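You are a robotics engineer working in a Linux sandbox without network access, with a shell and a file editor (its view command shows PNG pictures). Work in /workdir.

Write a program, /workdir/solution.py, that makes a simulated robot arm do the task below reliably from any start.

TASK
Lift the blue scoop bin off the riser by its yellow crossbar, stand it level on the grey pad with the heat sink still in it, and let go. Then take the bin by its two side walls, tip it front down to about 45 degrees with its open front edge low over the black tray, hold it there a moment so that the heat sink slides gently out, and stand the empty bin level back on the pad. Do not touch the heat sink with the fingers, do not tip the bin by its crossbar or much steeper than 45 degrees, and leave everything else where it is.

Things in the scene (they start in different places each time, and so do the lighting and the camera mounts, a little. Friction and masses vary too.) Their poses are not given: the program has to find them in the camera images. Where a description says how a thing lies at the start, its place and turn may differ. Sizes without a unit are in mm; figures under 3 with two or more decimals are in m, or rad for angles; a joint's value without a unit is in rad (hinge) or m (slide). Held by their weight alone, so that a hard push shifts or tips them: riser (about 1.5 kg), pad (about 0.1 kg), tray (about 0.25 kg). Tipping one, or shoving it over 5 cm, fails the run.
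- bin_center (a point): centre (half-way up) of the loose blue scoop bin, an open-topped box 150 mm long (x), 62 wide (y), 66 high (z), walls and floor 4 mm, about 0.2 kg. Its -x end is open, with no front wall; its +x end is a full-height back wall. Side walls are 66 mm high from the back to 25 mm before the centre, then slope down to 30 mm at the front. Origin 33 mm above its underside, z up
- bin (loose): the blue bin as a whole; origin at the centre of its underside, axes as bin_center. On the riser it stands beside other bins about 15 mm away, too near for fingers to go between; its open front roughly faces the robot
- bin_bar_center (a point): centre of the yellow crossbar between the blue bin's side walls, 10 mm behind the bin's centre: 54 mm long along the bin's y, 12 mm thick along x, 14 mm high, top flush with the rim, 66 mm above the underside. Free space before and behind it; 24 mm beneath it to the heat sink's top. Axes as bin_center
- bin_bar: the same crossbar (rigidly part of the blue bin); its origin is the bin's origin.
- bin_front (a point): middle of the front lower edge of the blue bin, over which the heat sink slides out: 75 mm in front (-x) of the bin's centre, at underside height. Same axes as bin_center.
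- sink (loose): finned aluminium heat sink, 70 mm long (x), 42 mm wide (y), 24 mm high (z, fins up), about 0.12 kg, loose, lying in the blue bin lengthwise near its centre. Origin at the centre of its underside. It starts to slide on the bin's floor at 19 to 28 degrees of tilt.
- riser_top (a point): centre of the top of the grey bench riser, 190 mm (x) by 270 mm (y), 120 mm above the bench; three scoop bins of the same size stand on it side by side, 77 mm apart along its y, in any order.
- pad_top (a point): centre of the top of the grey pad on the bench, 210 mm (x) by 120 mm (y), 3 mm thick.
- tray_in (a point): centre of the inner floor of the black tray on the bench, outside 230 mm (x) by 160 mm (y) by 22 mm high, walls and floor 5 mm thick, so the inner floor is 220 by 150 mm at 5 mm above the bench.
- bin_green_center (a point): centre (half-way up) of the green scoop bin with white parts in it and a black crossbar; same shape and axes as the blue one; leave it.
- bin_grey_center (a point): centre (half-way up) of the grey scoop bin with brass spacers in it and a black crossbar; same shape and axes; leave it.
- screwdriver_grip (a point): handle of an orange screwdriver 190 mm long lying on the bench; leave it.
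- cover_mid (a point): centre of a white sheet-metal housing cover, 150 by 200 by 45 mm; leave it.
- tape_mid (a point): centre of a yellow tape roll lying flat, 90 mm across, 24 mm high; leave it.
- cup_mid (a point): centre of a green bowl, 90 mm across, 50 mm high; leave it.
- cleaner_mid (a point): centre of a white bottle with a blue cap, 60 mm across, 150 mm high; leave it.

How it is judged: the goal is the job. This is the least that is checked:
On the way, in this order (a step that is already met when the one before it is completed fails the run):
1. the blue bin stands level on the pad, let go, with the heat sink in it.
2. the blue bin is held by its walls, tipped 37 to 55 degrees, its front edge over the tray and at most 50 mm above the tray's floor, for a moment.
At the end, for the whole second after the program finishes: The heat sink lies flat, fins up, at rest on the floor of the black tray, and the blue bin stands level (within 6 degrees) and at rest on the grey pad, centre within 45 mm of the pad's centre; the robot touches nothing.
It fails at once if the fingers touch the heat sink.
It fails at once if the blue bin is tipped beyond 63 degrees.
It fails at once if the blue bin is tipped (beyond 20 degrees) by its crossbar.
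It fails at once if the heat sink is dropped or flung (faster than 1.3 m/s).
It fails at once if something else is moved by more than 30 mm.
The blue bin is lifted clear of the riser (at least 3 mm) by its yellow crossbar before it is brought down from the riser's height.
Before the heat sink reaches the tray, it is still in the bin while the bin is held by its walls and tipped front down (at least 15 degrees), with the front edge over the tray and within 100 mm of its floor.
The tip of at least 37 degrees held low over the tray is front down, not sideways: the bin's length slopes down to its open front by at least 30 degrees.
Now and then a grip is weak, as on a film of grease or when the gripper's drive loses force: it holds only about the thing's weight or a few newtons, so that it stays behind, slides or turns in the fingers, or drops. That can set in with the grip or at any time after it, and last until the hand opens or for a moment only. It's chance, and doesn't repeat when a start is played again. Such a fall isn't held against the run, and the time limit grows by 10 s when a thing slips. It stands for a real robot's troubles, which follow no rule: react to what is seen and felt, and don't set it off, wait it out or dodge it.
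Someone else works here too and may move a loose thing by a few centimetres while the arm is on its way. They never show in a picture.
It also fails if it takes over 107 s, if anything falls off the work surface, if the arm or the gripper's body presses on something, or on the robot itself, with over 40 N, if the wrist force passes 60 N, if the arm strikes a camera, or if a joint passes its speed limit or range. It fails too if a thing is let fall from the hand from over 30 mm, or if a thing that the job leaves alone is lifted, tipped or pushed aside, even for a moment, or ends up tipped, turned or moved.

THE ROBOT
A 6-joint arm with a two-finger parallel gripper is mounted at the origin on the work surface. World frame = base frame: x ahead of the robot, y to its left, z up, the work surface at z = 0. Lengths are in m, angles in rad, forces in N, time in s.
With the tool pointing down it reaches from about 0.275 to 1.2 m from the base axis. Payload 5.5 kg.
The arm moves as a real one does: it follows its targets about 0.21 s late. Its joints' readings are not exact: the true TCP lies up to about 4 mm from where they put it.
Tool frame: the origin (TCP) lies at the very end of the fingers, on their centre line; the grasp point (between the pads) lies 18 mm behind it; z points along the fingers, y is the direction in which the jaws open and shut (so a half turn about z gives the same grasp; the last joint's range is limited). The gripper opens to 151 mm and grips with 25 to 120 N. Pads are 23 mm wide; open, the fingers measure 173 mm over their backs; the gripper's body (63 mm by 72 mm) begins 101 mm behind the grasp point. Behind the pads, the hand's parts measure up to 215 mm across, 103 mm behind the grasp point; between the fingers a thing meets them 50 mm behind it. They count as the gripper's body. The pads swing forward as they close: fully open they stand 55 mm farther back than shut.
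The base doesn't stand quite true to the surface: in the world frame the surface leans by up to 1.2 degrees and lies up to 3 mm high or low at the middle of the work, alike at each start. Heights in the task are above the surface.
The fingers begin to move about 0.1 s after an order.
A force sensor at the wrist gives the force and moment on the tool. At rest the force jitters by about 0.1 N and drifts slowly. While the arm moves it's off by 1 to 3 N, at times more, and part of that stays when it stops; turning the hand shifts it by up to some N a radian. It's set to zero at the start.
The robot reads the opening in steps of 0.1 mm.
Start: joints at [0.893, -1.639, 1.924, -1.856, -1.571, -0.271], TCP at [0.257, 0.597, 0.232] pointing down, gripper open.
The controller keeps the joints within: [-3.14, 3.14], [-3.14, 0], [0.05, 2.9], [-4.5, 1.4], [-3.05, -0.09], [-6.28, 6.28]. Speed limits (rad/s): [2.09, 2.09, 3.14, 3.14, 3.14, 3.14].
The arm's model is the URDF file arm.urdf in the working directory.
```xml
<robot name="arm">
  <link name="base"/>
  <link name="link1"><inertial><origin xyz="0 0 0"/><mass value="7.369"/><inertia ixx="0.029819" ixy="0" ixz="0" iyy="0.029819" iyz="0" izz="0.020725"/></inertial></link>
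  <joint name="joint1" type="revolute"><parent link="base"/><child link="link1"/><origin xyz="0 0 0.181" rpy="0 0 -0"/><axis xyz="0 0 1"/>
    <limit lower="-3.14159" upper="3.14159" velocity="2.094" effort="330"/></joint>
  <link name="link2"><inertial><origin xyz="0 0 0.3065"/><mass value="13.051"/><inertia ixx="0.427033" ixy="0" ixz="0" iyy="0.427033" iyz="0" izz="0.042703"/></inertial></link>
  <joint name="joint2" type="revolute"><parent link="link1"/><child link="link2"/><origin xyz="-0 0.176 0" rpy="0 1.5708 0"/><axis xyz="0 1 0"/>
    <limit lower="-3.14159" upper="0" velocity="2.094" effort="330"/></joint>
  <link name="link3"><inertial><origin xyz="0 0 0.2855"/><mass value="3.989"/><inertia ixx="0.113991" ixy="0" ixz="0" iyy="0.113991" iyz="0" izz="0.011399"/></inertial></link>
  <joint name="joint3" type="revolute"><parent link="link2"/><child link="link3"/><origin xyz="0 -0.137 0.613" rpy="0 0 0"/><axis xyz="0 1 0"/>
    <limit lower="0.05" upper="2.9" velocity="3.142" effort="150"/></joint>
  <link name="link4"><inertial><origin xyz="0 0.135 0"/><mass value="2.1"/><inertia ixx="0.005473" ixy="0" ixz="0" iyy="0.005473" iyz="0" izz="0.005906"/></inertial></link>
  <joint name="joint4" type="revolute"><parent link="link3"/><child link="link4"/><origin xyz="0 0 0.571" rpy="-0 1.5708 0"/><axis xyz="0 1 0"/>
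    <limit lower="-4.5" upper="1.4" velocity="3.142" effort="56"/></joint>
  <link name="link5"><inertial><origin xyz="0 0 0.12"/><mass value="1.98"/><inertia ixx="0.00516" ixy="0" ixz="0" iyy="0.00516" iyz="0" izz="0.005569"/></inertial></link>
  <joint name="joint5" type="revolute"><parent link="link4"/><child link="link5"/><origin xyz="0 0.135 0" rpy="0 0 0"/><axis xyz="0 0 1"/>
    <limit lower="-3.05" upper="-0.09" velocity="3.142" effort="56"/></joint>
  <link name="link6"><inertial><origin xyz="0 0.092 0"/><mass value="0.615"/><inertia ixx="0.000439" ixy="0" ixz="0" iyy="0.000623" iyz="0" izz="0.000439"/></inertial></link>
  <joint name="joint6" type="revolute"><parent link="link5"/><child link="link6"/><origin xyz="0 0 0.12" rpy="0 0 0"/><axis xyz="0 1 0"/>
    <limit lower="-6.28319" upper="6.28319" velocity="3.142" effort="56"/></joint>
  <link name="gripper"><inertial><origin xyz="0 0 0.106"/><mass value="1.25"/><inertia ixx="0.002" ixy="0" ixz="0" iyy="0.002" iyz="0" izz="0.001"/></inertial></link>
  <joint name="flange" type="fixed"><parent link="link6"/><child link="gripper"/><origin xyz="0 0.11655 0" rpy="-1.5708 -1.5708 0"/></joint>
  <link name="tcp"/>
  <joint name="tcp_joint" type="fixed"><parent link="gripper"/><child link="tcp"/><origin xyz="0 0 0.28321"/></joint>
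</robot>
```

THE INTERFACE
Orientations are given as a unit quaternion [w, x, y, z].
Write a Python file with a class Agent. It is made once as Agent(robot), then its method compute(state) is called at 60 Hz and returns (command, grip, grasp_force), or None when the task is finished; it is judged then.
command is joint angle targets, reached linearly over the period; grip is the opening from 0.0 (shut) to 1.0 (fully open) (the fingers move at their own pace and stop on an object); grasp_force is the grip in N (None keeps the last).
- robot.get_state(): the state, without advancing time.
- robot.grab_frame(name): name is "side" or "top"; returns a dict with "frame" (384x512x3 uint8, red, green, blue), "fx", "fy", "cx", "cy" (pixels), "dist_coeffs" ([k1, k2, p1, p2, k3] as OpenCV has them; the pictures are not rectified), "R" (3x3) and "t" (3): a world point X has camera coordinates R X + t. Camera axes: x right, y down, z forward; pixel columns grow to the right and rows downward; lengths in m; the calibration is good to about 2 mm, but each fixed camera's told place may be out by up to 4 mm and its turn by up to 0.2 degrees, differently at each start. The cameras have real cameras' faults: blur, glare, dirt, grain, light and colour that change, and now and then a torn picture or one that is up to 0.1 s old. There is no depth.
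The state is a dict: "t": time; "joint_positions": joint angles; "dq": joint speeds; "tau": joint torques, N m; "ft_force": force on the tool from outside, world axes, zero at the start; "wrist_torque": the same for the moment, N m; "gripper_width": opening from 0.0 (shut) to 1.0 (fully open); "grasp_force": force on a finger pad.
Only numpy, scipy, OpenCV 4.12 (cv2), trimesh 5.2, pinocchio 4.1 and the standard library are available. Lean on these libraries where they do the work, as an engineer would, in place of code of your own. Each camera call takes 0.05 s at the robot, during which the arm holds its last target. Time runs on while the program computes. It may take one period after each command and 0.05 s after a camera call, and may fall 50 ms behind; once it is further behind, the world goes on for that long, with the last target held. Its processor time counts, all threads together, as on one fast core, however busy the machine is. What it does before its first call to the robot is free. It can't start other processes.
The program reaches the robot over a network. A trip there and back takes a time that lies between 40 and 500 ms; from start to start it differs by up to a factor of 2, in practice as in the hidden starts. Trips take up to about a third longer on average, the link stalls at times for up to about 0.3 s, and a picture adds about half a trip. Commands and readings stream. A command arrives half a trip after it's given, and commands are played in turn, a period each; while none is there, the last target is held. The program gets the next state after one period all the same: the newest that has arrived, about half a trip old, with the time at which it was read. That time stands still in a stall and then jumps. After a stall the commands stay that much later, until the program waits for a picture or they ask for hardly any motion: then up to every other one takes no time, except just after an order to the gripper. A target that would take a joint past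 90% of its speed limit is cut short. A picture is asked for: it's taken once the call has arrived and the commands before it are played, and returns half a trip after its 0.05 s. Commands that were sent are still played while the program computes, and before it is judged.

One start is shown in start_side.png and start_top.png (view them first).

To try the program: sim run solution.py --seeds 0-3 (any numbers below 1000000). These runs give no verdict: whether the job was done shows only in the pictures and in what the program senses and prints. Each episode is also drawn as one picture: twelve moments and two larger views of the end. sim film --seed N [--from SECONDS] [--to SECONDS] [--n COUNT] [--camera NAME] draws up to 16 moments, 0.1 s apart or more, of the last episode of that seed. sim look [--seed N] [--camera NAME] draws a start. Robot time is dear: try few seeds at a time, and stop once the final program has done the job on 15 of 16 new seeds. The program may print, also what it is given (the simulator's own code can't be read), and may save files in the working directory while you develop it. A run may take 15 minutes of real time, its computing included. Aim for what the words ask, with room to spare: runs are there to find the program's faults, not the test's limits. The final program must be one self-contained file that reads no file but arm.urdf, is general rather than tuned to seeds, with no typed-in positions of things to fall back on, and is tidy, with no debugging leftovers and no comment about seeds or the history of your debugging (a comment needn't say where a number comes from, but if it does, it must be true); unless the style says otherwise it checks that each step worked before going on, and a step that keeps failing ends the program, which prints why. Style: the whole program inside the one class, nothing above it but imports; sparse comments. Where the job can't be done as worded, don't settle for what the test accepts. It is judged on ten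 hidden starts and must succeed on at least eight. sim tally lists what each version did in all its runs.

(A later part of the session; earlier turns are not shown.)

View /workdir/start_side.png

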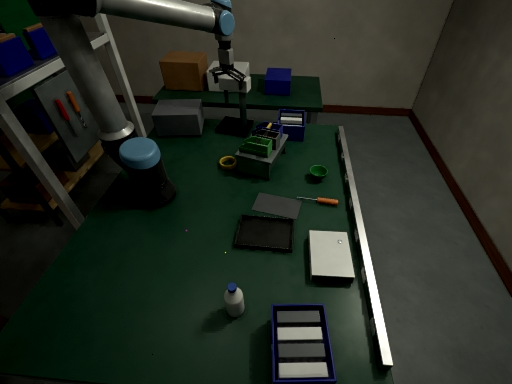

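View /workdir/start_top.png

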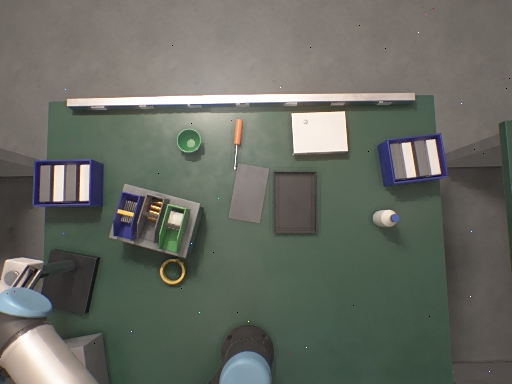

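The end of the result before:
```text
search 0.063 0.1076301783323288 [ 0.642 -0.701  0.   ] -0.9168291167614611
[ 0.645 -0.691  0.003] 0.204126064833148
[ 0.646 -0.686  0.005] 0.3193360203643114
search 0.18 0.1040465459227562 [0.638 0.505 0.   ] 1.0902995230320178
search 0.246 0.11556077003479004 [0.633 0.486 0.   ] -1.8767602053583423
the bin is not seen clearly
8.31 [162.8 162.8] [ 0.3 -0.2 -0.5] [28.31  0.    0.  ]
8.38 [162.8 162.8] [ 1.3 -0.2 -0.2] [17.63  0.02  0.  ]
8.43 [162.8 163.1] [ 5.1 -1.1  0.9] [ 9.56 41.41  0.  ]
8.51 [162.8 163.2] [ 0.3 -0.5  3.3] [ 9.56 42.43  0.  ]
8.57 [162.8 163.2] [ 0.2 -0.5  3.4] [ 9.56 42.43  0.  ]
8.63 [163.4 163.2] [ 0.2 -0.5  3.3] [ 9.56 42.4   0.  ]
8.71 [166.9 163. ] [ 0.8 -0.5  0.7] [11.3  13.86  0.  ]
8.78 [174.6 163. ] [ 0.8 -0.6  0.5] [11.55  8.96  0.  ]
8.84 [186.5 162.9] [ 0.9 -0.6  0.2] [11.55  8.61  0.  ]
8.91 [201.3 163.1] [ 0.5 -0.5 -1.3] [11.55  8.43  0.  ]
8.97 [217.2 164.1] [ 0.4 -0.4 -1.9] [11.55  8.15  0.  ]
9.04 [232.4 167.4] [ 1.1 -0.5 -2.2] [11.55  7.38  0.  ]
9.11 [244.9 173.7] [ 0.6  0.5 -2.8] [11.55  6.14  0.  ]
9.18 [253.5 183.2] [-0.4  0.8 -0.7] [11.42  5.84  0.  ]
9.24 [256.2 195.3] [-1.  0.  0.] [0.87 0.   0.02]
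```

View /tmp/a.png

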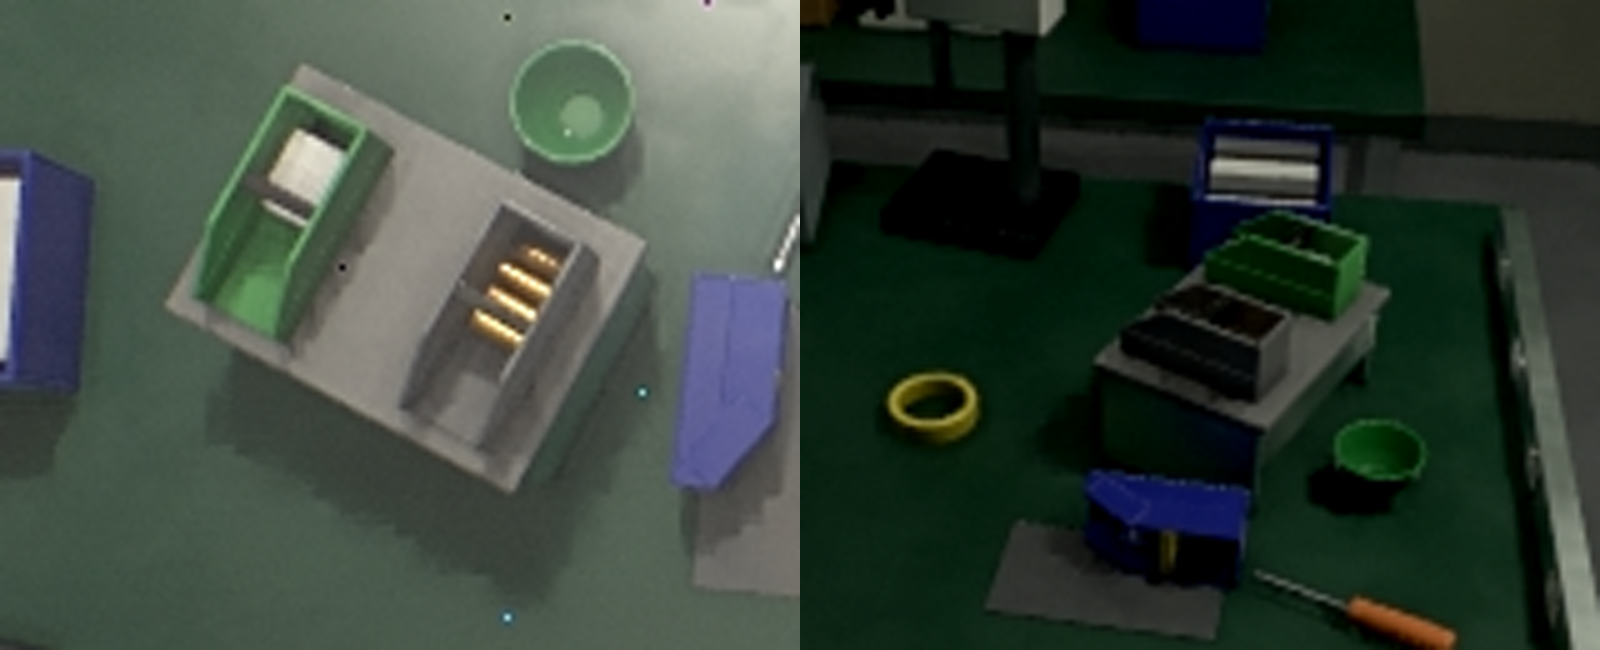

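```bash
cd /workdir && cat -n solution.py | sed -n 1,450p
```

```bash
cd /workdir && cat -n solution.py | sed -n 451,900p
```

```text
     1	import itertools
     2	from functools import partial
     3	from types import SimpleNamespace
     4	
     5	import cv2
     6	import numpy as np
     7	import pinocchio as pin
     8	from scipy.optimize import approx_fprime, least_squares
     9	
    10	
    11	class Agent:
    12	    """Fetches the blue bin by its bar, regrips it by its walls and pours the heat sink into the tray.
    13	
    14	    Poses are in the bench frame (z = 0 on the work surface). The job is a generator that
    15	    yields once per control period.
    16	    """
    17	
    18	    class Retry(Exception):
    19	        """A step did not work: carry on from where the bin now stands."""
    20	
    21	    class Lost(Retry):
    22	        """A step did not work and the bin must be searched for."""
    23	
    24	    class GiveUp(Exception):
    25	        """The job cannot be finished."""
    26	
    27	    DT = 1 / 60
    28	    # Bench in the base frame (height, pitch, roll), from touching it at four places.
    29	    BENCH = (0.0096, 0.0150, -0.0014)
    30	    BIN = (0.150, 0.062, 0.066)
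    31	    PAD = (0.210, 0.120, 0.003)
    32	    TRAY = (0.230, 0.160, 0.022)
    33	    RISER = (0.190, 0.270, 0.120)
    34	    TRAY_FLOOR = 0.005
    35	    SLOT = 0.077
    36	    STROKE = 0.151
    37	    FINGER_LINK = 0.080
    38	    CRUISE = 0.230
    39	    CARRY = 0.060
    40	    HOVER = 0.035
    41	    TIP = np.radians(45)
    42	    POOR_FIT, GOOD_FIT = 0.3, 0.6
    43	    MAX_RETRIES = 5
    44	
    45	    def __init__(self, robot):
    46	        cv2.setNumThreads(1)
    47	        self.robot = robot
    48	        self.model = pin.buildModelFromUrdf("arm.urdf")
    49	        self.data = self.model.createData()
    50	        self.tcp = self.model.getFrameId("tcp")
    51	        self.bench = self.pose(z=self.BENCH[0], pitch=self.BENCH[1], roll=self.BENCH[2])
    52	        self.parts = self.bin_parts()
    53	        self.bar = self.grasp("bar", (0.010, 0.061), np.pi / 2, 0, 0.012, 0.052, 40)
    54	        # Leaning back for the wall grip keeps the wrist clear of the base when the bin is tipped.
    55	        self.walls = self.grasp("walls", (0.008, 0.038), 0, np.radians(25), 0.062, 0.090, 60)
    56	        self.state = self.q = self.lookout = None
    57	        self.opening, self.force = self.STROKE, 30
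    58	        self.bin = self.pad = self.tray = self.riser = self.driver = None
    59	        self.grip = self.gripped_width = self.in_hand = self.sighted = None
    60	        self.felt_slip = False
    61	        self.loaded, self.tipped, self.poured = True, False, False
    62	        self.views = self.empty_tray = None
    63	        self.side_shift = np.zeros(2)
    64	        self.steps = self.job()
    65	
    66	    def compute(self, state):
    67	        self.state = state
    68	        try:
    69	            next(self.steps)
    70	        except StopIteration:
    71	            return None
    72	        except self.GiveUp as why:
    73	            self.say(f"giving up: {why}")
    74	            return None
    75	        return self.q.copy(), self.opening / self.STROKE, self.force
    76	
    77	    def say(self, text):
    78	        print(f"{self.state['t']:5.1f} s  {text}")
    79	
    80	    # ---- the job ----
    81	
    82	    def job(self):
    83	        self.q = np.array(self.state["joint_positions"], float)
    84	        self.survey()
    85	        yield from self.leave_start()
    86	        lost = False
    87	        for _ in range(self.MAX_RETRIES + 1):
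    88	            try:
    89	                if lost:
    90	                    yield from self.release()
    91	                    yield from self.take_stock()
    92	                yield from self.work()
    93	                self.say("done: the heat sink is in the tray and the bin is on the pad")
    94	                return
    95	            except self.Retry as why:
    96	                self.say(why)
    97	                lost = isinstance(why, self.Lost)
    98	        raise self.GiveUp("too many steps failed")
    99	
   100	    def work(self):
   101	        if not self.on_pad():
   102	            grip = self.bar if self.tilt(self.bin) < np.radians(12) else self.walls
   103	            yield from self.inspect(grip)
   104	            yield from self.pick(grip)
   105	            yield from self.put_on_pad()
   106	            if self.tipped:
   107	                yield from self.take_stock()
   108	        if not self.poured:
   109	            yield from self.inspect(self.walls)
   110	            if not self.on_pad():
   111	                raise self.Retry("the bin is not on the pad")
   112	            yield from self.pick(self.walls)
   113	            yield from self.pour()
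   114	            yield from self.put_on_pad()
   115	            yield from self.take_stock()
   116	        if not self.poured:
   117	            raise self.Retry("the bin has not been tipped out")
   118	        if not self.on_pad():
   119	            raise self.Retry("the empty bin is not on the pad")
   120	        if not self.sink_in_tray():
   121	            raise self.GiveUp("the heat sink is seen neither in the bin nor in the tray")
   122	
   123	    def take_stock(self):
   124	        """Stand back where the arm hides nothing and find out where everything is."""
   125	        yield from self.travel(self.lookout)
   126	        yield from self.settle(0.003)
   127	        self.views = self.look()
   128	        self.find_bin(self.views)
   129	        self.track_fixtures(self.views)
   130	        self.loaded = self.sink_in_bin()
   131	        if self.tipped and self.on_pad() and self.sink_in_tray():
   132	            self.loaded = False
   133	        self.poured = self.poured and not self.loaded
   134	
   135	    def leave_start(self):
   136	        """Rise toward the base with the hand still open: a fixture stands right beside it."""
   137	        start = self.fk(self.q)
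   138	        inward = -start.translation[:2] / np.linalg.norm(start.translation[:2])
   139	        self.lookout = self.pose(*(0.12 * inward), 0.09) * start
   140	        yield from self.move(self.lookout)
   141	
   142	    def inspect(self, grip):
   143	        """Hover just over the bin, leaning out of the top camera's way, and measure it afresh."""
   144	        target = self.bin * grip.tool
   145	        if grip is self.walls:
   146	            above, turns = self.raised(target, 0.12), ((0, 0.2, 0), (0.35, 0.2, 0), (0.6, 0.3, 0))
   147	        else:
   148	            above = self.at_height(target, max(self.CRUISE, target.translation[2] + 0.065))
   149	            turns = ((-0.45, 0, 0), (-0.6, 0, 0), (0, 0.55, 0), (0.45, 0, 0))
   150	        leans = [pin.SE3(pin.exp3(np.array(turn, float)) @ above.rotation, above.translation) for turn in turns]
   151	        yield from self.travel(min(leans, key=self.hidden_share), opening=grip.gap)
   152	        yield from self.settle(0.002)
   153	        views = self.look(side=0 if self.is_high(self.bin) else 2)
   154	        self.find_bin(views, near=self.bin)
   155	        if grip is self.walls:
   156	            self.track_fixtures(views)
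   157	
   158	    def pick(self, grip):
   159	        target = self.bin * grip.tool
   160	        yield from self.move(self.raised(target, 0.05 if grip is self.bar else 0.08))
   161	        yield from self.guarded(self.move(target, accel=0.35))
   162	        yield from self.guarded(self.settle(0.001))
   163	        self.force = grip.force
   164	        yield from self.set_fingers(0)
   165	        if abs(self.width() - grip.width) > 0.005:
   166	            raise self.Lost(f"missed the bin's {grip.name}")
   167	        self.grip, self.gripped_width, self.felt_slip = grip, self.width(), False
   168	        self.in_hand = self.sighted = grip.tool.inverse()
   169	        self.say(f"holding the bin by its {grip.name}")
   170	        if grip is self.walls:
   171	            self.align_side_to_hand(*self.look(top=0, side=3))
   172	        if self.weak():
   173	            yield from self.release()
   174	            raise self.Retry(f"the fingers do not press hard enough on the {grip.name}")
   175	        height = self.CARRY
   176	        if self.is_high(self.bin):
   177	            height = max(self.RISER[2] + self.BIN[2], self.bin.translation[2]) + 0.03
   178	        yield from self.move_bin(self.pose(*self.bin.translation[:2], height, self.yaw(self.bin)))
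   179	        yield from self.settle(0.005)
   180	        if self.weak():
   181	            yield from self.set_down(self.bin)
   182	            raise self.Retry(f"the grip on the {grip.name} is weak")
   183	
   184	    def release(self):
   185	        if self.grip:
   186	            opening, self.grip = self.grip.gap, None
   187	        else:
   188	            yield from self.set_fingers(self.opening)
   189	            opening = self.opening or self.width() + 0.015
   190	        yield from self.set_fingers(opening)
   191	
   192	    def weak(self):
   193	        return self.state["grasp_force"] < 0.4 * self.force
   194	
   195	    def held(self):
   196	        return self.fk(self.q) * self.in_hand
   197	
   198	    def is_high(self, bin_pose):
   199	        return bin_pose.translation[2] > self.RISER[2] - 0.02
   200	
   201	    def carry(self, goal):
   202	        """Take the held bin across at its present height, then down to a pose."""
   203	        yield from self.move_bin(self.at_height(goal, max(self.held().translation[2], self.CARRY)), goal)
   204	        yield from self.settle(0.002)
   205	
   206	    def put_on_pad(self):
   207	        yield from self.carry(self.raised(self.free_spot(), self.HOVER))
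   208	        for _ in range(3):
   209	            views = self.look(top=0, side=3)
   210	            shifted, moved = self.check_held(views[0]), self.track_fixtures(views)
   211	            if not (shifted or moved):
   212	                break
   213	            yield from self.move_bin(self.raised(self.free_spot(), self.HOVER), accel=0.5)
   214	            yield from self.settle(0.002)
   215	        yield from self.set_down(self.free_spot())
   216	
   217	    def set_down(self, spot):
   218	        margin = 0.006 + self.doubt(spot)
   219	        yield from self.move_bin(self.raised(spot, margin), accel=0.15)
   220	        yield from self.settle(0.001)
   221	        yield from self.touch_down(margin + 0.010)
   222	        yield from self.release()
   223	        self.bin = spot
   224	
   225	    def pour(self):
   226	        def lip_at(x, z, tip):
   227	            return self.tray * self.pose(x, 0, z, pitch=-tip) * self.pose(self.BIN[0] / 2)
   228	
   229	        start = 0.005
   230	        yield from self.carry(lip_at(start, self.CARRY, 0))
   231	        views = self.look(top=1, side=3)
   232	        self.track_fixtures(views)
   233	        if self.check_held(views[-1]) or self.weak():
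   234	            yield from self.put_on_pad()
   235	            raise self.Retry("the grip on the walls is not firm enough to pour")
   236	        yield from self.move_bin(lip_at(start, self.CARRY, 0))
   237	        low = self.TRAY_FLOOR + (0.013 + min(self.doubt(lip_at(start, 0, self.TIP)), 0.01) if self.loaded else 0.036)
   238	        self.tipped = True
   239	        yield from self.sweep(lambda u: lip_at(start, self.CARRY + u * (low - self.CARRY), u * self.TIP / 3), 1.2)
   240	        yield from self.sweep(lambda u: lip_at(start, low, self.TIP * (1 + 2 * u) / 3), 3.0)
   241	        self.loaded = False
   242	        for _ in range(3):
   243	            yield from self.settle(0.002)
   244	            yield from self.wait(0.4)
   245	            if not self.check_held(*self.look(top=0, side=3)):
   246	                self.poured = True
   247	                break
   248	            if self.weak() or self.tilt(self.grip.tool * self.in_hand) > np.radians(22):
   249	                break
   250	            yield from self.move_bin(lip_at(start, self.TRAY_FLOOR + 0.03, self.TIP), accel=0.15)
   251	        tipped = self.held()
   252	        self.say(f"tipped to {np.degrees(self.tilt(tipped)):.0f} degrees")
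   253	        # Drawing back lets the tail of the heat sink down the bin's floor onto the tray.
   254	        drawn = self.pose(*(0.07 * self.tray.rotation[:, 0])) * tipped
   255	        yield from self.move_bin(drawn, accel=0.15)
   256	        yield from self.move_bin(self.raised(drawn, self.CARRY - low), lip_at(start, self.CARRY + 0.005, 0))
   257	
   258	    def on_pad(self):
   259	        offset = self.pad.actInv(self.bin).translation
   260	        return np.hypot(*offset[:2]) < 0.042 and offset[2] < 0.02 and self.tilt(self.bin) < np.radians(6)
   261	
   262	    def free_spot(self):
   263	        """The most central place on the pad where bin and hand clear the screwdriver, riser and tray."""
   264	        shifts = np.arange(-0.030, 0.031, 0.003)
   265	        grid = np.array([p for p in itertools.product(shifts, shifts, np.radians(np.arange(-25, 26, 5)))
   266	                         if np.hypot(*p[:2]) < 0.031])
   267	        origin, turn = grid[:, 0] + 1j * grid[:, 1], np.exp(1j * grid[:, 2])
   268	
   269	        def seen_from_bin(frame, points):
   270	            rel = self.pad.actInv(frame)
   271	            on_pad = complex(*rel.translation[:2]) + np.exp(1j * self.yaw(rel)) * points
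   272	            return (on_pad - origin[:, None]) / turn[:, None]
   273	
   274	        def distance(points, size):
   275	            dx, dy = abs(points.real) - size[0] / 2, abs(points.imag) - size[1] / 2
   276	            return np.hypot(dx.clip(0), dy.clip(0)) + np.maximum(dx, dy).clip(None, 0)
   277	
   278	        def rim(size, n):
   279	            corners = (np.array([1, -1, -1, 1, 1]) * size[0] + 1j * np.array([1, 1, -1, -1, 1]) * size[1]) / 2
   280	            return np.interp(np.arange(4 * n) / n, np.arange(5), corners)
   281	
   282	        riser = seen_from_bin(self.riser, rim(self.RISER, 16))
   283	        hand = (0.08, self.walls.gap + 0.064)
   284	        to_riser = np.minimum(distance(riser, self.BIN), distance(riser - 0.035, hand)).min(1)
   285	        overhang = distance(origin[:, None] + turn[:, None] * rim(self.BIN, 1), self.PAD).max(1)
   286	        to_tray = distance(seen_from_bin(self.tray, rim(self.TRAY, 16)), self.BIN).min(1)
   287	        cost = abs(origin) + 0.03 * abs(grid[:, 2]) + 2 * (overhang + 0.005).clip(0)
   288	        cost += 8 * (0.022 - np.minimum(to_riser, to_tray)).clip(0)
   289	        if self.driver is not None:
   290	            driver = seen_from_bin(self.driver, np.linspace(-0.048, 0.142, 20))
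   291	            to_handle = distance(driver[:, :10], (0.04, self.walls.gap + 0.022)).min(1) - 0.013
   292	            cost += 12 * (0.018 - np.minimum(distance(driver, self.BIN).min(1), to_handle)).clip(0)
   293	        x, y, yaw = grid[np.argmin(cost)]
   294	        return self.pad * self.pose(x, y, self.PAD[2], yaw)
   295	
   296	    # ---- motion ----
   297	
   298	    def fk(self, q):
   299	        pin.framesForwardKinematics(self.model, self.data, np.asarray(q, float))
   300	        return self.bench.actInv(self.data.oMf[self.tcp])
   301	
   302	    def ik(self, target, q):
   303	        for _ in range(40):
   304	            error = pin.log6(self.fk(q).actInv(target)).vector
   305	            if np.linalg.norm(error) < 1e-6:
   306	                break
   307	            jacobian = pin.computeFrameJacobian(self.model, self.data, q, self.tcp)
   308	            step = np.linalg.lstsq(jacobian, error, rcond=1e-3)[0]
   309	            q = q + step / max(1, abs(step).max() / 0.3)
   310	        return q
   311	
   312	    def tick(self, target=None):
   313	        if target is not None:
   314	            q = self.ik(target, self.q)
   315	            if (q < self.model.lowerPositionLimit).any() or (q > self.model.upperPositionLimit).any():
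   316	                raise self.GiveUp("a pose is out of the arm's range")
   317	            limit = 0.8 * self.DT * self.model.velocityLimit
   318	            self.q = self.q + (q - self.q) / max(1, (abs(q - self.q) / limit).max())
   319	        yield
   320	        if self.grip:
   321	            narrowed = self.gripped_width - self.width()
   322	            self.felt_slip |= self.weak() or abs(narrowed) > 0.0007
   323	            if narrowed > 0.005:
   324	                self.grip = None
   325	                raise self.Lost("the bin slipped out of the fingers")
   326	
   327	    def wait(self, seconds):
   328	        for _ in range(round(seconds / self.DT)):
   329	            yield from self.tick()
   330	
   331	    def settle(self, tolerance):
   332	        goal = self.fk(self.q)
   333	        for _ in range(round(2 / self.DT)):
   334	            error = pin.log6(goal.actInv(self.fk(self.state["joint_positions"])))
   335	            if np.linalg.norm(error.linear) + 0.2 * np.linalg.norm(error.angular) < tolerance:
   336	                return
   337	            yield from self.tick()
   338	
   339	    def width(self):
   340	        return self.state["gripper_width"] * self.STROKE
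   341	
   342	    def set_fingers(self, opening):
   343	        """Order an opening and wait until the fingers have reached it or have stopped on something."""
   344	        self.opening = opening
   345	        began = changed = self.state["t"]
   346	        width = self.width()
   347	        while self.state["t"] < began + 2:
   348	            if abs(self.width() - width) > 0.0002:
   349	                width, changed = self.width(), self.state["t"]
   350	            stopped = opening == 0 and self.state["grasp_force"] > 2 and self.state["t"] > changed + 0.15
   351	            if stopped or abs(width - opening) < 0.002:
   352	                return
   353	            yield from self.tick()
   354	
   355	    @staticmethod
   356	    def ease(u):
   357	        u = min(max(u, 0), 1)
   358	        return u ** 3 * (10 - 15 * u + 6 * u * u)
   359	
   360	    def move(self, *goals, accel=1.0, point=None):
   361	        """Take the tool, or a frame fixed to it, through the goals in blended straight legs."""
   362	        point = point or pin.SE3.Identity()
   363	        first = last = self.fk(self.q) * point
   364	        legs, end, previous = [], 0.0, 0.0
   365	        for goal in goals:
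   366	            shift, turn = goal.translation - last.translation, pin.log3(goal.rotation @ last.rotation.T)
   367	            length, angle = np.linalg.norm(shift), np.linalg.norm(turn)
   368	            duration = max(np.sqrt(5.8 * (length + 0.12 * angle) / accel), length / 0.25, angle / 0.8, self.DT)
   369	            begin = end - 0.25 * min(duration, previous)
   370	            legs.append((begin, duration, shift, turn))
   371	            last, end, previous = goal, begin + duration, duration
   372	        for t in np.arange(self.DT, end + self.DT, self.DT):
   373	            rotation, position = first.rotation, first.translation
   374	            for begin, duration, shift, turn in legs:
   375	                u = self.ease((t - begin) / duration)
   376	                rotation, position = pin.exp3(u * turn) @ rotation, position + u * shift
   377	            yield from self.tick(pin.SE3(rotation, position) * point.inverse())
   378	
   379	    def move_bin(self, *goals, **options):
   380	        yield from self.move(*goals, point=self.in_hand, **options)
   381	
   382	    def sweep(self, bin_path, duration):
   383	        for u in np.linspace(0, 1, round(duration / self.DT)):
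   384	            yield from self.tick(bin_path(self.ease(u)) * self.in_hand.inverse())
   385	
   386	    def travel(self, goal, opening=None):
   387	        """Move the empty hand up to a safe height, across, and down to the goal."""
   388	        here = self.fk(self.q)
   389	        stays = np.linalg.norm((goal.translation - here.translation)[:2]) < 0.04
   390	        height = max(0.15 if stays else self.CRUISE, min(here.translation[2] + 0.06, goal.translation[2]))
   391	        if here.translation[2] < height - 0.005:
   392	            yield from self.move(self.at_height(here, height))
   393	        self.opening = opening or self.opening
   394	        yield from self.move(self.at_height(goal, max(height, goal.translation[2])), goal)
   395	
   396	    def guarded(self, motion):
   397	        """Break off a motion of the empty hand if it meets something."""
   398	        rest = np.array(self.state["ft_force"])
   399	        for _ in motion:
   400	            yield
   401	            if np.linalg.norm(self.state["ft_force"] - rest) > 9:
   402	                self.q = self.ik(self.raised(self.fk(self.state["joint_positions"]), 0.002), self.q)
   403	                raise self.Lost("the fingers met something on the way down")
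   404	
   405	    def touch_down(self, depth):
   406	        """Creep down until the bin is carried. The arm is stiff, so the target stays barely ahead of it."""
   407	        forces = []
   408	        for _ in range(12):
   409	            forces.append(self.state["ft_force"][2])
   410	            yield from self.tick()
   411	        rest = np.mean(forces[-6:])
   412	        goal = self.fk(self.q)
   413	        z = goal.translation[2]
   414	        bottom = z - depth
   415	        while z > bottom:
   416	            actual = self.fk(self.state["joint_positions"]).translation[2]
   417	            forces.append(self.state["ft_force"][2])
   418	            if np.mean(forces[-2:]) - rest > 3:
   419	                yield from self.tick(self.at_height(goal, actual))
   420	                return
   421	            lead = 0.003 if self.weak() else 0.0011
   422	            z = min(z, max(z - 3.5 * lead * self.DT, actual - lead))
   423	            yield from self.tick(self.at_height(goal, z))
   424	
   425	    # ---- geometry ----
   426	
   427	    @staticmethod
   428	    def pose(x=0, y=0, z=0, yaw=0, pitch=0, roll=0):
   429	        return pin.SE3(pin.rpy.rpyToMatrix(float(roll), float(pitch), float(yaw)), np.array([x, y, z], float))
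   430	
   431	    @staticmethod
   432	    def yaw(pose):
   433	        return np.arctan2(pose.rotation[1, 0], pose.rotation[0, 0])
   434	
   435	    @staticmethod
   436	    def tilt(pose):
   437	        return np.arccos(min(pose.rotation[2, 2], 1))
   438	
   439	    @staticmethod
   440	    def placed(pose, points):
   441	        return np.asarray(points) @ pose.rotation.T + pose.translation
   442	
   443	    def raised(self, pose, rise):
   444	        return self.pose(z=rise) * pose
   445	
   446	    def at_height(self, pose, z):
   447	        return self.raised(pose, z - pose.translation[2])
   448	
   449	    @staticmethod
   450	    def over(frame, size, pose):
```

```text
   451	        return bool((abs(frame.actInv(pose).translation[:2]) < np.array(size[:2]) / 2).all())
   452	
   453	    def lowest(self, bin_pose):
   454	        return self.placed(bin_pose, self.parts["floor"])[:, 2].min()
   455	
   456	    def pad_setback(self, width):
   457	        return self.FINGER_LINK - np.sqrt(self.FINGER_LINK ** 2 - width ** 2 / 4)
   458	
   459	    def grasp(self, name, centre, yaw, lean, width, gap, force):
   460	        """A way to hold the bin; `centre` is the (x, z) of the pads and `tool` the TCP, in the bin's frame."""
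   461	        tool = self.pose(centre[0], 0, centre[1], yaw, lean, np.pi) * self.pose(z=0.018 + self.pad_setback(width))
   462	        return SimpleNamespace(name=name, tool=tool, centre=np.array([centre[0], 0, centre[1]]),
   463	                               width=width, gap=gap, force=force)
   464	
   465	    @staticmethod
   466	    def bin_parts():
   467	        def box(*sides):
   468	            return list(itertools.product(*sides))
   469	
   470	        def wall(sides):
   471	            return [(x, y, z) for x, z in ((-75, 0), (75, 0), (75, 66), (-25, 66), (-75, 30)) for y in sides]
   472	
   473	        parts = dict(floor=box((-75, 75), (-31, 31), (0, 4)), left=wall((27, 31)), right=wall((-31, -27)),
   474	                     back=box((71, 75), (-31, 31), (0, 66)), bar=box((4, 16), (-27, 27), (52, 66)),
   475	                     sink=box((-35, 35), (-21, 21), (4, 28)))
   476	        return {name: np.array(corners) / 1000 for name, corners in parts.items()}
   477	
   478	    def arm_mask(self, view, q):
   479	        """1 where the view is not blocked by the arm, drawn as chains of balls."""
   480	        tool = self.fk(q)
   481	        joint = [self.bench.actInv(frame) for frame in self.data.oMi]
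   482	        rods = [(joint[2], (0, 0, 0), (0, 0, 0.613), 0.075), (joint[3], (0, 0.17, 0), (0, -0.02, 0), 0.07),
   483	                (joint[3], (0, 0, 0), (0, 0, 0.571), 0.052), (joint[4], (0, -0.02, 0), (0, 0.135, 0), 0.058),
   484	                (joint[5], (0, 0, -0.02), (0, 0, 0.12), 0.058), (tool, (0, 0, -0.42), (0, 0, -0.16), 0.052)]
   485	        half, back = self.width() / 2, self.pad_setback(self.width())
   486	        for s in (-1, 1):
   487	            knuckle = (0, s * (half + 0.02), -0.062 - back)
   488	            rods += [(tool, (0, s * 0.016, -0.14), knuckle, 0.022),
   489	                     (tool, knuckle, (0, s * (half + 0.005), -0.008 - back), 0.016)]
   490	        clear = np.ones(view.light.shape, np.float32)
   491	        for frame, a, b, radius in rods:
   492	            centres = self.placed(frame, np.linspace(a, b, 20))
   493	            depths = (centres - view.eye) @ view.axis
   494	            for centre, depth in zip(self.project(view.P, centres), depths):
   495	                if depth > 0.1:
   496	                    cv2.circle(clear, centre.round().astype(int).tolist(), round(view.focal * radius / depth), 0, -1)
   497	        return clear
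   498	
   499	    def hidden_share(self, tool):
   500	        """How much of the bin the arm would hide from the top camera, in steps of a tenth."""
   501	        clear = self.arm_mask(self.views[0], self.ik(tool, self.q))
   502	        points = self.placed(self.bin, list(itertools.product(np.linspace(-0.09, 0.09, 7), (-0.05, 0, 0.05), (0.05,))))
   503	        pixels = self.project(self.views[0].P, points).astype(np.float32)[None]
   504	        return round(1 - float(cv2.remap(clear, pixels, None, cv2.INTER_LINEAR).mean()), 1)
   505	
   506	    # ---- vision ----
   507	
   508	    def look(self, top=3, side=2):
   509	        return [self.view([self.robot.grab_frame(name) for _ in range(count)], shift)
   510	                for name, count, shift in (("top", top, (0, 0)), ("side", side, self.side_shift)) if count]
   511	
   512	    def view(self, shots, shift):
   513	        """Merge pictures into one rectified view with colour maps that barely depend on the light."""
   514	        shot = shots[0]
   515	        K = np.array([[shot["fx"], 0, shot["cx"]], [0, shot["fy"], shot["cy"]], [0, 0, 1]])
   516	        frames = np.array([s["frame"] for s in shots], np.float32)
   517	        image = frames.sum(0) - frames.min(0) - frames.max(0) if len(shots) == 3 else frames.mean(0)
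   518	        image = cv2.GaussianBlur(cv2.undistort(image, K, np.array(shot["dist_coeffs"], float)), (0, 0), 0.6)
   519	        camera = pin.SE3(np.array(shot["R"], float), np.array(shot["t"], float)) * self.bench
   520	        K[:2, 2] += shift
   521	        r, g, b = cv2.split(image)
   522	        light = (r + g + b) / 3
   523	        floor = 0.25 * float(np.median(light[::4, ::4])) + 4
   524	        soft = cv2.GaussianBlur(image, (0, 0), 1.5)
   525	        view = SimpleNamespace(
   526	            P=K @ camera.homogeneous[:3], eye=camera.inverse().translation, axis=camera.rotation[2], focal=K[0, 0],
   527	            light=np.log(light + floor),
   528	            green=(g - (r + b) / 2) / (light + floor),
   529	            orange=((r - np.maximum(b, (g + b) / 2)) / (light + floor)).clip(0),
   530	            blue=(b - np.maximum(r, g)) / (b + floor),
   531	            yellow=((np.minimum(r, g) - b) / (cv2.blur(light, (21, 21)) + floor)).clip(-0.05),
   532	            busy=sum(cv2.split(abs(soft - cv2.GaussianBlur(soft, (0, 0), 3)))) / (sum(cv2.split(soft)) + 3 * floor))
   533	        view.clear = self.arm_mask(view, self.q)
   534	        view.free, view.free_green = view.clear, view.clear * view.green
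   535	        return view
   536	
   537	    @staticmethod
   538	    def project(P, points):
   539	        h = points @ P[:, :3].T + P[:, 3]
   540	        return h[..., :2] / h[..., 2:]
   541	
   542	    def scan(self, views, score, centre, z, span, step, yaws):
   543	        """Best (score, pose) of a flat pattern at height z, over a square of places and some turns.
   544	
   545	        `score` is given mean(map, x, y, length, width): the mean of a map over a box in the pattern's frame.
   546	        mean.skew is how much a unit of height widens a silhouette along x and y.
   547	        """
   548	        n, margin = round(span / step), round(0.17 / step)
   549	        size, corner = 2 * (n + margin), (0.5 - n - margin) * step
   550	        grid = np.array([[step, 0, corner], [0, step, corner], [0, 0, 0], [0, 0, 1]])
   551	
   552	        def box_means(view, frame):
   553	            sums = {}
   554	
   555	            def mean(name, x, y, length, width):
   556	                if name not in sums:
   557	                    flat = cv2.warpPerspective(getattr(view, name), view.P @ frame.homogeneous @ grid, (size, size),
   558	                                               flags=cv2.INTER_LINEAR | cv2.WARP_INVERSE_MAP,
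   559	                                               borderMode=cv2.BORDER_REPLICATE)
   560	                    sums[name] = cv2.integral(flat, sdepth=cv2.CV_32F)
   561	                x0, y0 = margin + round((x - length / 2) / step), margin + round((y - width / 2) / step)
   562	                x1 = max(margin + round((x + length / 2) / step), x0 + 1)
   563	                y1 = max(margin + round((y + width / 2) / step), y0 + 1)
   564	                a, b, c, d = (sums[name][j:j + 2 * n + 1, i:i + 2 * n + 1] for j in (y0, y1) for i in (x0, x1))
   565	                return (a - b - c + d) / ((x1 - x0) * (y1 - y0))
   566	
   567	            eye = frame.actInv(view.eye)
   568	            mean.skew = abs(eye[:2]) / eye[2]
   569	            return mean
   570	
   571	        found = []
   572	        for yaw in yaws:
   573	            frame = self.pose(centre[0], centre[1], z, yaw)
   574	            _, peak, _, (i, j) = cv2.minMaxLoc(sum(score(box_means(view, frame)) for view in views))
   575	            found.append((peak, self.at_height(frame * self.pose((i - n) * step, (j - n) * step), 0)))
   576	        return max(found, key=lambda hit: hit[0])
   577	
   578	    def search(self, views, score, centre, z, span, yaws):
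   579	        _, rough = self.scan(views, score, centre, z, span, 0.005, yaws)
   580	        return self.scan(views, score, rough.translation, z, 0.01, 0.002, self.yaw(rough) + np.radians(range(-5, 6)))
   581	
   582	    @staticmethod
   583	    def outline(mean, size):
   584	        """Step from grey to the bench's green across all four sides of an evenly coloured rectangle."""
   585	        size, steps = size[:2] + size[2] * mean.skew, []
   586	        for s in (-0.5, 0.5):
   587	            for box in (lambda d: (s * (size[0] + d), 0, 0.01, size[1]), lambda d: (0, s * (size[1] + d), size[0], 0.01)):
   588	                steps.append(mean("green", *box(0.01)) - mean("green", *box(-0.01)))
   589	        thirds = [mean("green", u * size[0], 0, size[0] / 3, 0.8 * size[1]) for u in (-0.3, 0, 0.3)]
   590	        return np.sqrt(np.clip(steps, 0, None)).mean(0) ** 2 + 0.3 * (np.min(steps, 0) - np.ptp(thirds, axis=0))
   591	
   592	    @staticmethod
   593	    def partial_outline(mean, size):
   594	        """The same step, gathered over whichever pieces of the sides are in sight."""
   595	        def green(*box):
   596	            free = mean("free", *box)
   597	            return mean("free_green", *box) / np.maximum(free, 0.05), free
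   598	
   599	        size, total = size[:2] + size[2] * mean.skew, 0
   600	        for s, u in itertools.product((-0.5, 0.5), (-1 / 3, 0, 1 / 3)):
   601	            for box in (lambda d: (s * (size[0] + d), u * size[1], 0.01, size[1] / 3),
   602	                        lambda d: (u * size[0], s * (size[1] + d), size[0] / 3, 0.01)):
   603	                (outer, outer_free), (inner, inner_free) = green(*box(0.01)), green(*box(-0.01))
   604	                total = total + np.tanh((outer - inner) / 0.15) * np.minimum(outer_free, inner_free)
   605	        return total / 12
   606	
   607	    @staticmethod
   608	    def ridge(mean, name, x, length, width, gap):
   609	        sides = np.maximum(mean(name, x, gap, length, width), mean(name, x, -gap, length, width))
   610	        return mean(name, x, 0, length, width) - sides
   611	
   612	    def pad_score(self, mean):
   613	        return self.outline(mean, self.PAD) - 2 * mean("busy", 0, 0, 0.17, 0.08)
   614	
   615	    def tray_score(self, mean):
   616	        def band(grow):
   617	            inner, outer = (np.add(self.TRAY[:2], d) for d in (grow - 0.01, grow + 0.01))
   618	            totals = [size.prod() * mean("light", 0, 0, *size) for size in (inner, outer)]
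   619	            return (totals[1] - totals[0]) / (outer.prod() - inner.prod())
   620	
   621	        dark_rim = (band(0.03) - band(-0.005)).clip(-0.12, 0.06)
   622	        return self.outline(mean, self.TRAY).clip(0) * (1 + 8 * dark_rim) - 2 * mean("busy", 0, 0, 0.18, 0.11)
   623	
   624	    def handle_score(self, mean):
   625	        return np.min([self.ridge(mean, "orange", x, 0.02, 0.015, 0.028) for x in np.linspace(-0.036, 0.036, 5)], 0)
   626	
   627	    def driver_score(self, mean):
   628	        shaft = np.minimum(*(self.ridge(mean, "light", x, 0.04, 0.006, 0.012) for x in (0.075, 0.115)))
   629	        return self.handle_score(mean) + shaft
   630	
   631	    @staticmethod
   632	    def bin_score(mean):
   633	        bar = (np.minimum(*(mean("yellow", 0.01, y, 0.012, 0.025) for y in (-0.012, 0.012)))
   634	               - np.maximum(*(mean("yellow", x, 0, 0.01, 0.05) for x in (-0.01, 0.03))))
   635	        body = (np.minimum(mean("blue", 0.05, 0, 0.05, 0.06), mean("blue", -0.035, 0, 0.06, 0.06))
   636	                - sum(mean("blue", 0, y, 0.15, 0.02) for y in (-0.07, 0.07)) / 2)
   637	        return np.sqrt(bar.clip(0) * body.clip(0))
   638	
   639	    def riser_score(self, mean):
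   640	        """The riser shows itself by its row of three bins: a blue, a green and a grey one with brass in it."""
   641	        green, blue, brass = ([mean(name, 0, y, 0.12, 0.05) for y in (-self.SLOT, 0, self.SLOT)]
   642	                              for name in ("green", "blue", "orange"))
   643	        return np.max([blue[i] + green[j] + 2 * brass[k] - abs(green[k]) - blue[k].clip(0)
   644	                       for i, j, k in itertools.permutations(range(3))], 0)
   645	
   646	    def middle(self):
   647	        """The place on the bench at which the top camera points."""
   648	        top = self.views[0]
   649	        return top.eye - top.axis * top.eye[2] / top.axis[2]
   650	
   651	    def survey(self):
   652	        turns = np.radians(range(-90, 90, 6))
   653	        for _ in range(3):
   654	            self.views = self.look(side=3)
   655	            views = self.views[:1]
   656	            pad, self.pad = self.search(views, self.pad_score, self.middle(), self.PAD[2] / 2, 0.55, turns)
   657	            tray, self.tray = self.search(views, self.tray_score, self.middle(), self.TRAY[2] / 2, 0.55, turns)
   658	            apart = np.linalg.norm(self.pad.translation - self.tray.translation) > 0.12
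   659	            score, rough = self.search(views, self.bin_score, self.middle(), self.RISER[2] + 0.06, 0.55, turns[2::2])
   660	            self.bin, fit = self.fit_standing(views, rough, self.RISER[2], level=True)
   661	            if min(pad, tray, score) > 0 and apart and fit > self.POOR_FIT:
   662	                break
   663	        else:
   664	            raise self.GiveUp("the bin, the pad and the tray cannot all be seen")
   665	        self.empty_tray = self.tray_contents()
   666	        self.align_side_to_top(self.views[1])
   667	        rows = [self.scan(views, self.riser_score, (self.bin * self.pose(y=y)).translation, self.RISER[2] + 0.04,
   668	                          0, 0.005, [self.yaw(self.bin)]) for y in (-self.SLOT, 0, self.SLOT)]
   669	        self.riser = max(rows, key=lambda hit: hit[0])[1]
   670	        score, handle = self.scan(views, self.handle_score, self.pad.translation, 0.012, 0.45, 0.005, turns)
   671	        if score > 0.03:
   672	            both_ways = self.yaw(handle) + np.radians(np.r_[-12:13:2, 168:193:2])
   673	            self.driver = self.scan(views, self.driver_score, handle.translation, 0.012, 0.012, 0.002, both_ways)[1]
   674	
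   675	    def align_side_to_top(self, side):
   676	        """Shift the side camera's picture so that it agrees with the top one about the pad and the tray."""
   677	        shifts, weights = [], []
   678	        for known, size in ((self.pad, self.PAD), (self.tray, self.TRAY)):
   679	            score, seen = self.scan([side], partial(self.partial_outline, size=size), known.translation, size[2] / 2,
   680	                                    0.024, 0.002, [self.yaw(known)])
   681	            shifts.append(self.project(side.P, seen.translation) - self.project(side.P, known.translation))
   682	            weights.append(max(score, 0.01))
   683	        self.side_shift = np.average(shifts, axis=0, weights=weights)
   684	
   685	    def align_side_to_hand(self, side):
   686	        """Shift the side camera's picture so that it shows the freshly gripped bin where the hand has it."""
   687	        known = self.held()
   688	        seen, fit = self.fit_bin([side], lambda p: self.pose(*p) * known, [0.02, 0.02])
   689	        shift = self.project(side.P, seen.translation) - self.project(side.P, known.translation)
   690	        if fit > self.GOOD_FIT and np.linalg.norm(shift) < 3:
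   691	            self.side_shift = self.side_shift + shift
   692	
   693	    def track_fixtures(self, views):
   694	        """Follow the pad and the tray; true if either has been moved."""
   695	        moved = False
   696	        where = self.held() if self.grip else self.bin
   697	        corners = self.placed(where, np.vstack(list(self.parts.values())))
   698	        for view in views:
   699	            view.free = view.clear.copy()
   700	            cv2.fillConvexPoly(view.free, cv2.convexHull(self.project(view.P, corners).round().astype(np.int32)), 0)
   701	            view.free = cv2.erode(view.free, np.ones((5, 5), np.uint8))
   702	            view.free_green = view.free * view.green
   703	        for name, size in (("pad", self.PAD), ("tray", self.TRAY)):
   704	            old, score = getattr(self, name), partial(self.partial_outline, size=size)
   705	            stay = sum(self.scan([view], score, old.translation, size[2] / 2, 0.006, 0.002, [self.yaw(old)])[0]
   706	                       for view in views)
   707	            best, new = self.search(views, score, old.translation, size[2] / 2, 0.06,
   708	                                    self.yaw(old) + np.radians(range(-18, 19, 6)))
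   709	            if best > 1.05 * stay + 0.01:
   710	                setattr(self, name, new)
   711	                moved = True
   712	                self.say(f"the {name} has moved {1000 * np.linalg.norm(new.translation - old.translation):.0f} mm")
   713	        return moved
   714	
   715	    def sample(self, view, image, frame, xs, ys, z):
   716	        """An image's values on a grid of points in a frame."""
   717	        points = self.placed(frame, np.stack(np.meshgrid(xs, ys, z), -1)[:, :, 0])
   718	        return cv2.remap(image, self.project(view.P, points).astype(np.float32), None, cv2.INTER_LINEAR)
   719	
   720	    def tray_contents(self):
   721	        """For each camera, how far the brightest patch as wide as the heat sink stands out from the tray's floor."""
   722	        xs, ys, contrasts = np.arange(-0.102, 0.103, 0.003), np.arange(-0.06, 0.061, 0.003), []
   723	        for view in self.views:
   724	            light = cv2.blur(self.sample(view, view.light, self.tray, xs, ys, 0.02), (3, 3))
   725	            bumps = cv2.morphologyEx(light, cv2.MORPH_TOPHAT, np.ones((29, 29), np.uint8))
   726	            contrasts.append(cv2.blur(bumps, (12, 12))[5:-5, 5:-5].max())
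   727	        return np.array(contrasts)
   728	
   729	    def sink_in_tray(self):
   730	        return (self.tray_contents() > 1.5 * self.empty_tray + 0.08).any()
   731	
   732	    def sink_in_bin(self):
   733	        """The bar alone hides little of the bin's blue floor; with the heat sink about half is hidden."""
   734	        top = self.views[0]
   735	        xs, ys = np.arange(-0.069, 0.067, 0.003), np.arange(-0.009, 0.01, 0.003)
   736	        blue = self.sample(top, top.blue, self.bin, xs, ys, 0.025).mean(0)
   737	        return bool(np.mean(blue < 0.5 * np.percentile(blue, 85)) > 0.3)
   738	
   739	    def find_bin(self, views, near=None):
   740	        """Measure the loose bin, either close to a known pose or anywhere in sight."""
   741	        if near is None:
   742	            centre, span, turn = self.middle(), 0.55, 80
   743	            supports = (self.PAD[2], self.RISER[2], self.RISER[2] + self.BIN[2])
   744	        else:
   745	            centre, span, turn, supports = near.translation, 0.07, 30, (self.lowest(near),)
   746	        turns = self.yaw(self.bin) + np.radians(range(-turn, turn + 1, 10))
   747	        fits = []
   748	        for z in supports:
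   749	            rough = self.search(views[:1], self.bin_score, centre, z + 0.06, span, turns)[1]
   750	            if near is not None:
   751	                fits += [self.fit_resting(views, guess, z) for guess in (rough, near)]
   752	            elif self.over(self.riser, self.RISER, rough) == (z >= self.RISER[2]):
   753	                fits.append(self.fit_resting(views, rough, z))
   754	        pose, fit = max(fits, key=lambda hit: hit[1], default=(None, 0))
   755	        if fit < self.POOR_FIT:
   756	            raise self.Lost("the bin is not seen clearly")
   757	        self.bin = pose
   758	
   759	    def fit_resting(self, views, guess, support):
   760	        """Fit the bin level, or leaning if both cameras show that. Over the tray a lean is to be expected."""
   761	        if support >= self.RISER[2] / 2:
   762	            views = views[:1]
   763	        level, fit = self.fit_standing(views, guess, support, level=True)
   764	        if len(views) > 1:
   765	            leaning, leaning_fit = self.fit_standing(views, level, support, level=False)
   766	            if self.over(self.tray, np.add(self.TRAY, 0.04), level):
   767	                return leaning, leaning_fit
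   768	            if leaning_fit > fit + 0.05 and self.tilt(leaning) > np.radians(8):
   769	                return leaning, leaning_fit
   770	        return level, fit
   771	
   772	    def fit_standing(self, views, guess, support, level):
   773	        """Fit a bin that rests on a surface at the given height."""
   774	        def place(p):
   775	            pose = self.pose(*(guess.translation[:2] + p[:2]), 0, self.yaw(guess) + p[2], *p[3:])
   776	            return self.raised(pose, support - self.lowest(pose))
   777	
   778	        return self.fit_bin(views, place, [0.02, 0.02, 0.25] + ([] if level else [0.2, 0.2]))
   779	
   780	    def check_held(self, side):
   781	        """True if the bin has clearly slid or turned between the pads. A lesser sighting only adds clearance."""
   782	        tool, believed = self.fk(self.q), self.held()
   783	        pivot = self.pose(*self.in_hand.actInv(self.grip.tool.actInv(self.grip.centre)))
   784	        can_turn = self.grip is self.walls
   785	
   786	        def fit_from(pitch):
   787	            def place(p):
   788	                return believed * pivot * self.pose(p[0], 0, p[1], pitch=pitch + sum(p[2:])) * pivot.inverse()
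   789	
   790	            return self.fit_bin([side], place, [0.02, 0.02] + [0.25] * can_turn)
   791	
   792	        seen, fit = max(map(fit_from, (0, -0.3, 0.3, 0.6) if can_turn else (0,)), key=lambda hit: hit[1])
   793	        if fit < self.POOR_FIT:
   794	            return False
   795	        self.sighted = tool.actInv(seen)
   796	        sunk = (believed * pivot).translation[2] - (seen * pivot).translation[2]
   797	        turned = self.tilt(believed.actInv(seen))
   798	        shifted = can_turn and fit > self.GOOD_FIT and (sunk > 0.015 or turned > np.radians(7 if self.felt_slip else 10))
   799	        if shifted:
   800	            self.say(f"the bin has slid {1000 * sunk:.0f} mm and turned {np.degrees(turned):.0f} degrees in the fingers")
   801	            self.in_hand = self.sighted
   802	        return shifted
   803	
   804	    def doubt(self, goal):
   805	        """How much lower than planned the bin may hang when it is taken to a goal."""
   806	        tool = goal * self.in_hand.inverse()
   807	        lowest = min(self.lowest(tool * hold) for hold in (self.in_hand, self.sighted, self.grip.tool.inverse()))
   808	        return self.lowest(goal) - lowest + (0.008 if self.felt_slip else 0)
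   809	
   810	    def draw_bin(self, view, pose, corner, size):
   811	        """Coverage of a patch by the bar, the heat sink, and the bin's differently lit walls and floor."""
   812	        eye = pose.actInv(view.eye)
   813	        near = [name for name, outside in (("left", eye[1] > 0.027), ("right", eye[1] < -0.027),
   814	                                           ("back", eye[0] > 0.071)) if outside]
   815	        layers = [("floor", 6)] + [(name, 3) for name in ("left", "right", "back") if name not in near]
   816	        layers += [("sink", 2)] * self.loaded + [("bar", 1)] + [(name, 4 + (name == "back")) for name in near]
   817	        P = view.P @ pose.homogeneous
   818	        labels = np.zeros((4 * size, 4 * size), np.uint8)
   819	        for name, label in layers:
   820	            pixels = ((self.project(P, self.parts[name]) - corner + 0.5) * 4 - 0.5) * 16
   821	            cv2.fillConvexPoly(labels, cv2.convexHull(pixels.astype(np.int32)), label, shift=4)
   822	        cover = [cv2.resize(cv2.inRange(labels, label, label), (size, size), interpolation=cv2.INTER_AREA)
   823	                 for label in range(1, 7)]
   824	        return cv2.GaussianBlur(cv2.merge(cover).astype(np.float32) / 255, (0, 0), 0.9)
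   825	
   826	    def fit_bin(self, views, place, spread):
   827	        """Adjust the parameters of place() until the drawn bin explains the views' blue and yellow.
   828	
   829	        Returns the pose and the share of the colour variance explained.
   830	        """
   831	        n, size, spread = len(spread), 80, np.array(spread)
   832	        first = place(np.zeros(n))
   833	
   834	        def grown(mask, width):
   835	            return cv2.dilate(mask.astype(np.uint8), np.ones((width, width), np.uint8)) > 0
   836	
   837	        patches = []
   838	        for view in views:
   839	            corner = np.round(self.project(view.P, first.act(np.array([0, 0, 0.033]))) - size / 2)
   840	            blue, yellow, clear = (cv2.getRectSubPix(m, (size, size), (corner + (size - 1) / 2).tolist())
   841	                                   for m in (view.blue, view.yellow, view.clear))
   842	            cover = self.draw_bin(view, first, corner, size)
   843	            body = cover.sum(2) > 0.5
   844	            terms = [(blue.clip(0), grown(body, 11) & (clear > 0.5), slice(1, None))]
   845	            if (clear[cover[..., 0] > 0.4] > 0.5).sum() > 20:
   846	                terms.append((yellow, grown(cover[..., 0] > 0.2, 9) & grown(body, 3) & (clear > 0.5), slice(None)))
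   847	            if (clear[body] > 0.5).sum() > 100:
   848	                patches.append((view, corner, [((m[use] - m[use].mean()) / (m[use].std() + 1e-6), use, channels)
   849	                                               for m, use, channels in terms]))
   850	        if not patches:
   851	            return first, 0.0
   852	
   853	        def misfit(x):
   854	            # The cameras never quite agree, so a second view may shift a little.
   855	            shifts = np.r_[0, 0, x[n:]].reshape(-1, 2)
   856	            pose, errors = place(x[:n] * spread), []
   857	            for (view, corner, terms), shift in zip(patches, shifts):
   858	                cover = self.draw_bin(view, pose, corner + shift, size)
   859	                for seen, use, channels in terms:
   860	                    A = np.column_stack([cover[use][:, channels], np.ones(len(seen))])
   861	                    errors.append(seen - A @ np.linalg.solve(A.T @ A + 1e-3 * np.eye(A.shape[1]), A.T @ seen))
   862	            return np.concatenate(errors + [x[:n], 4 * x[n:]])
   863	
   864	        x = np.zeros(n + 2 * len(patches) - 2)
   865	        delta = np.r_[np.full(n, 0.08), np.full(len(x) - n, 0.4)]
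   866	        result = least_squares(misfit, x, lambda x: (approx_fprime(x, misfit, delta) + approx_fprime(x, misfit, -delta)) / 2,
   867	                               max_nfev=10, xtol=1e-2, ftol=1e-3)
   868	        return place(result.x[:n] * spread), 1 - float(np.mean(result.fun ** 2))
```

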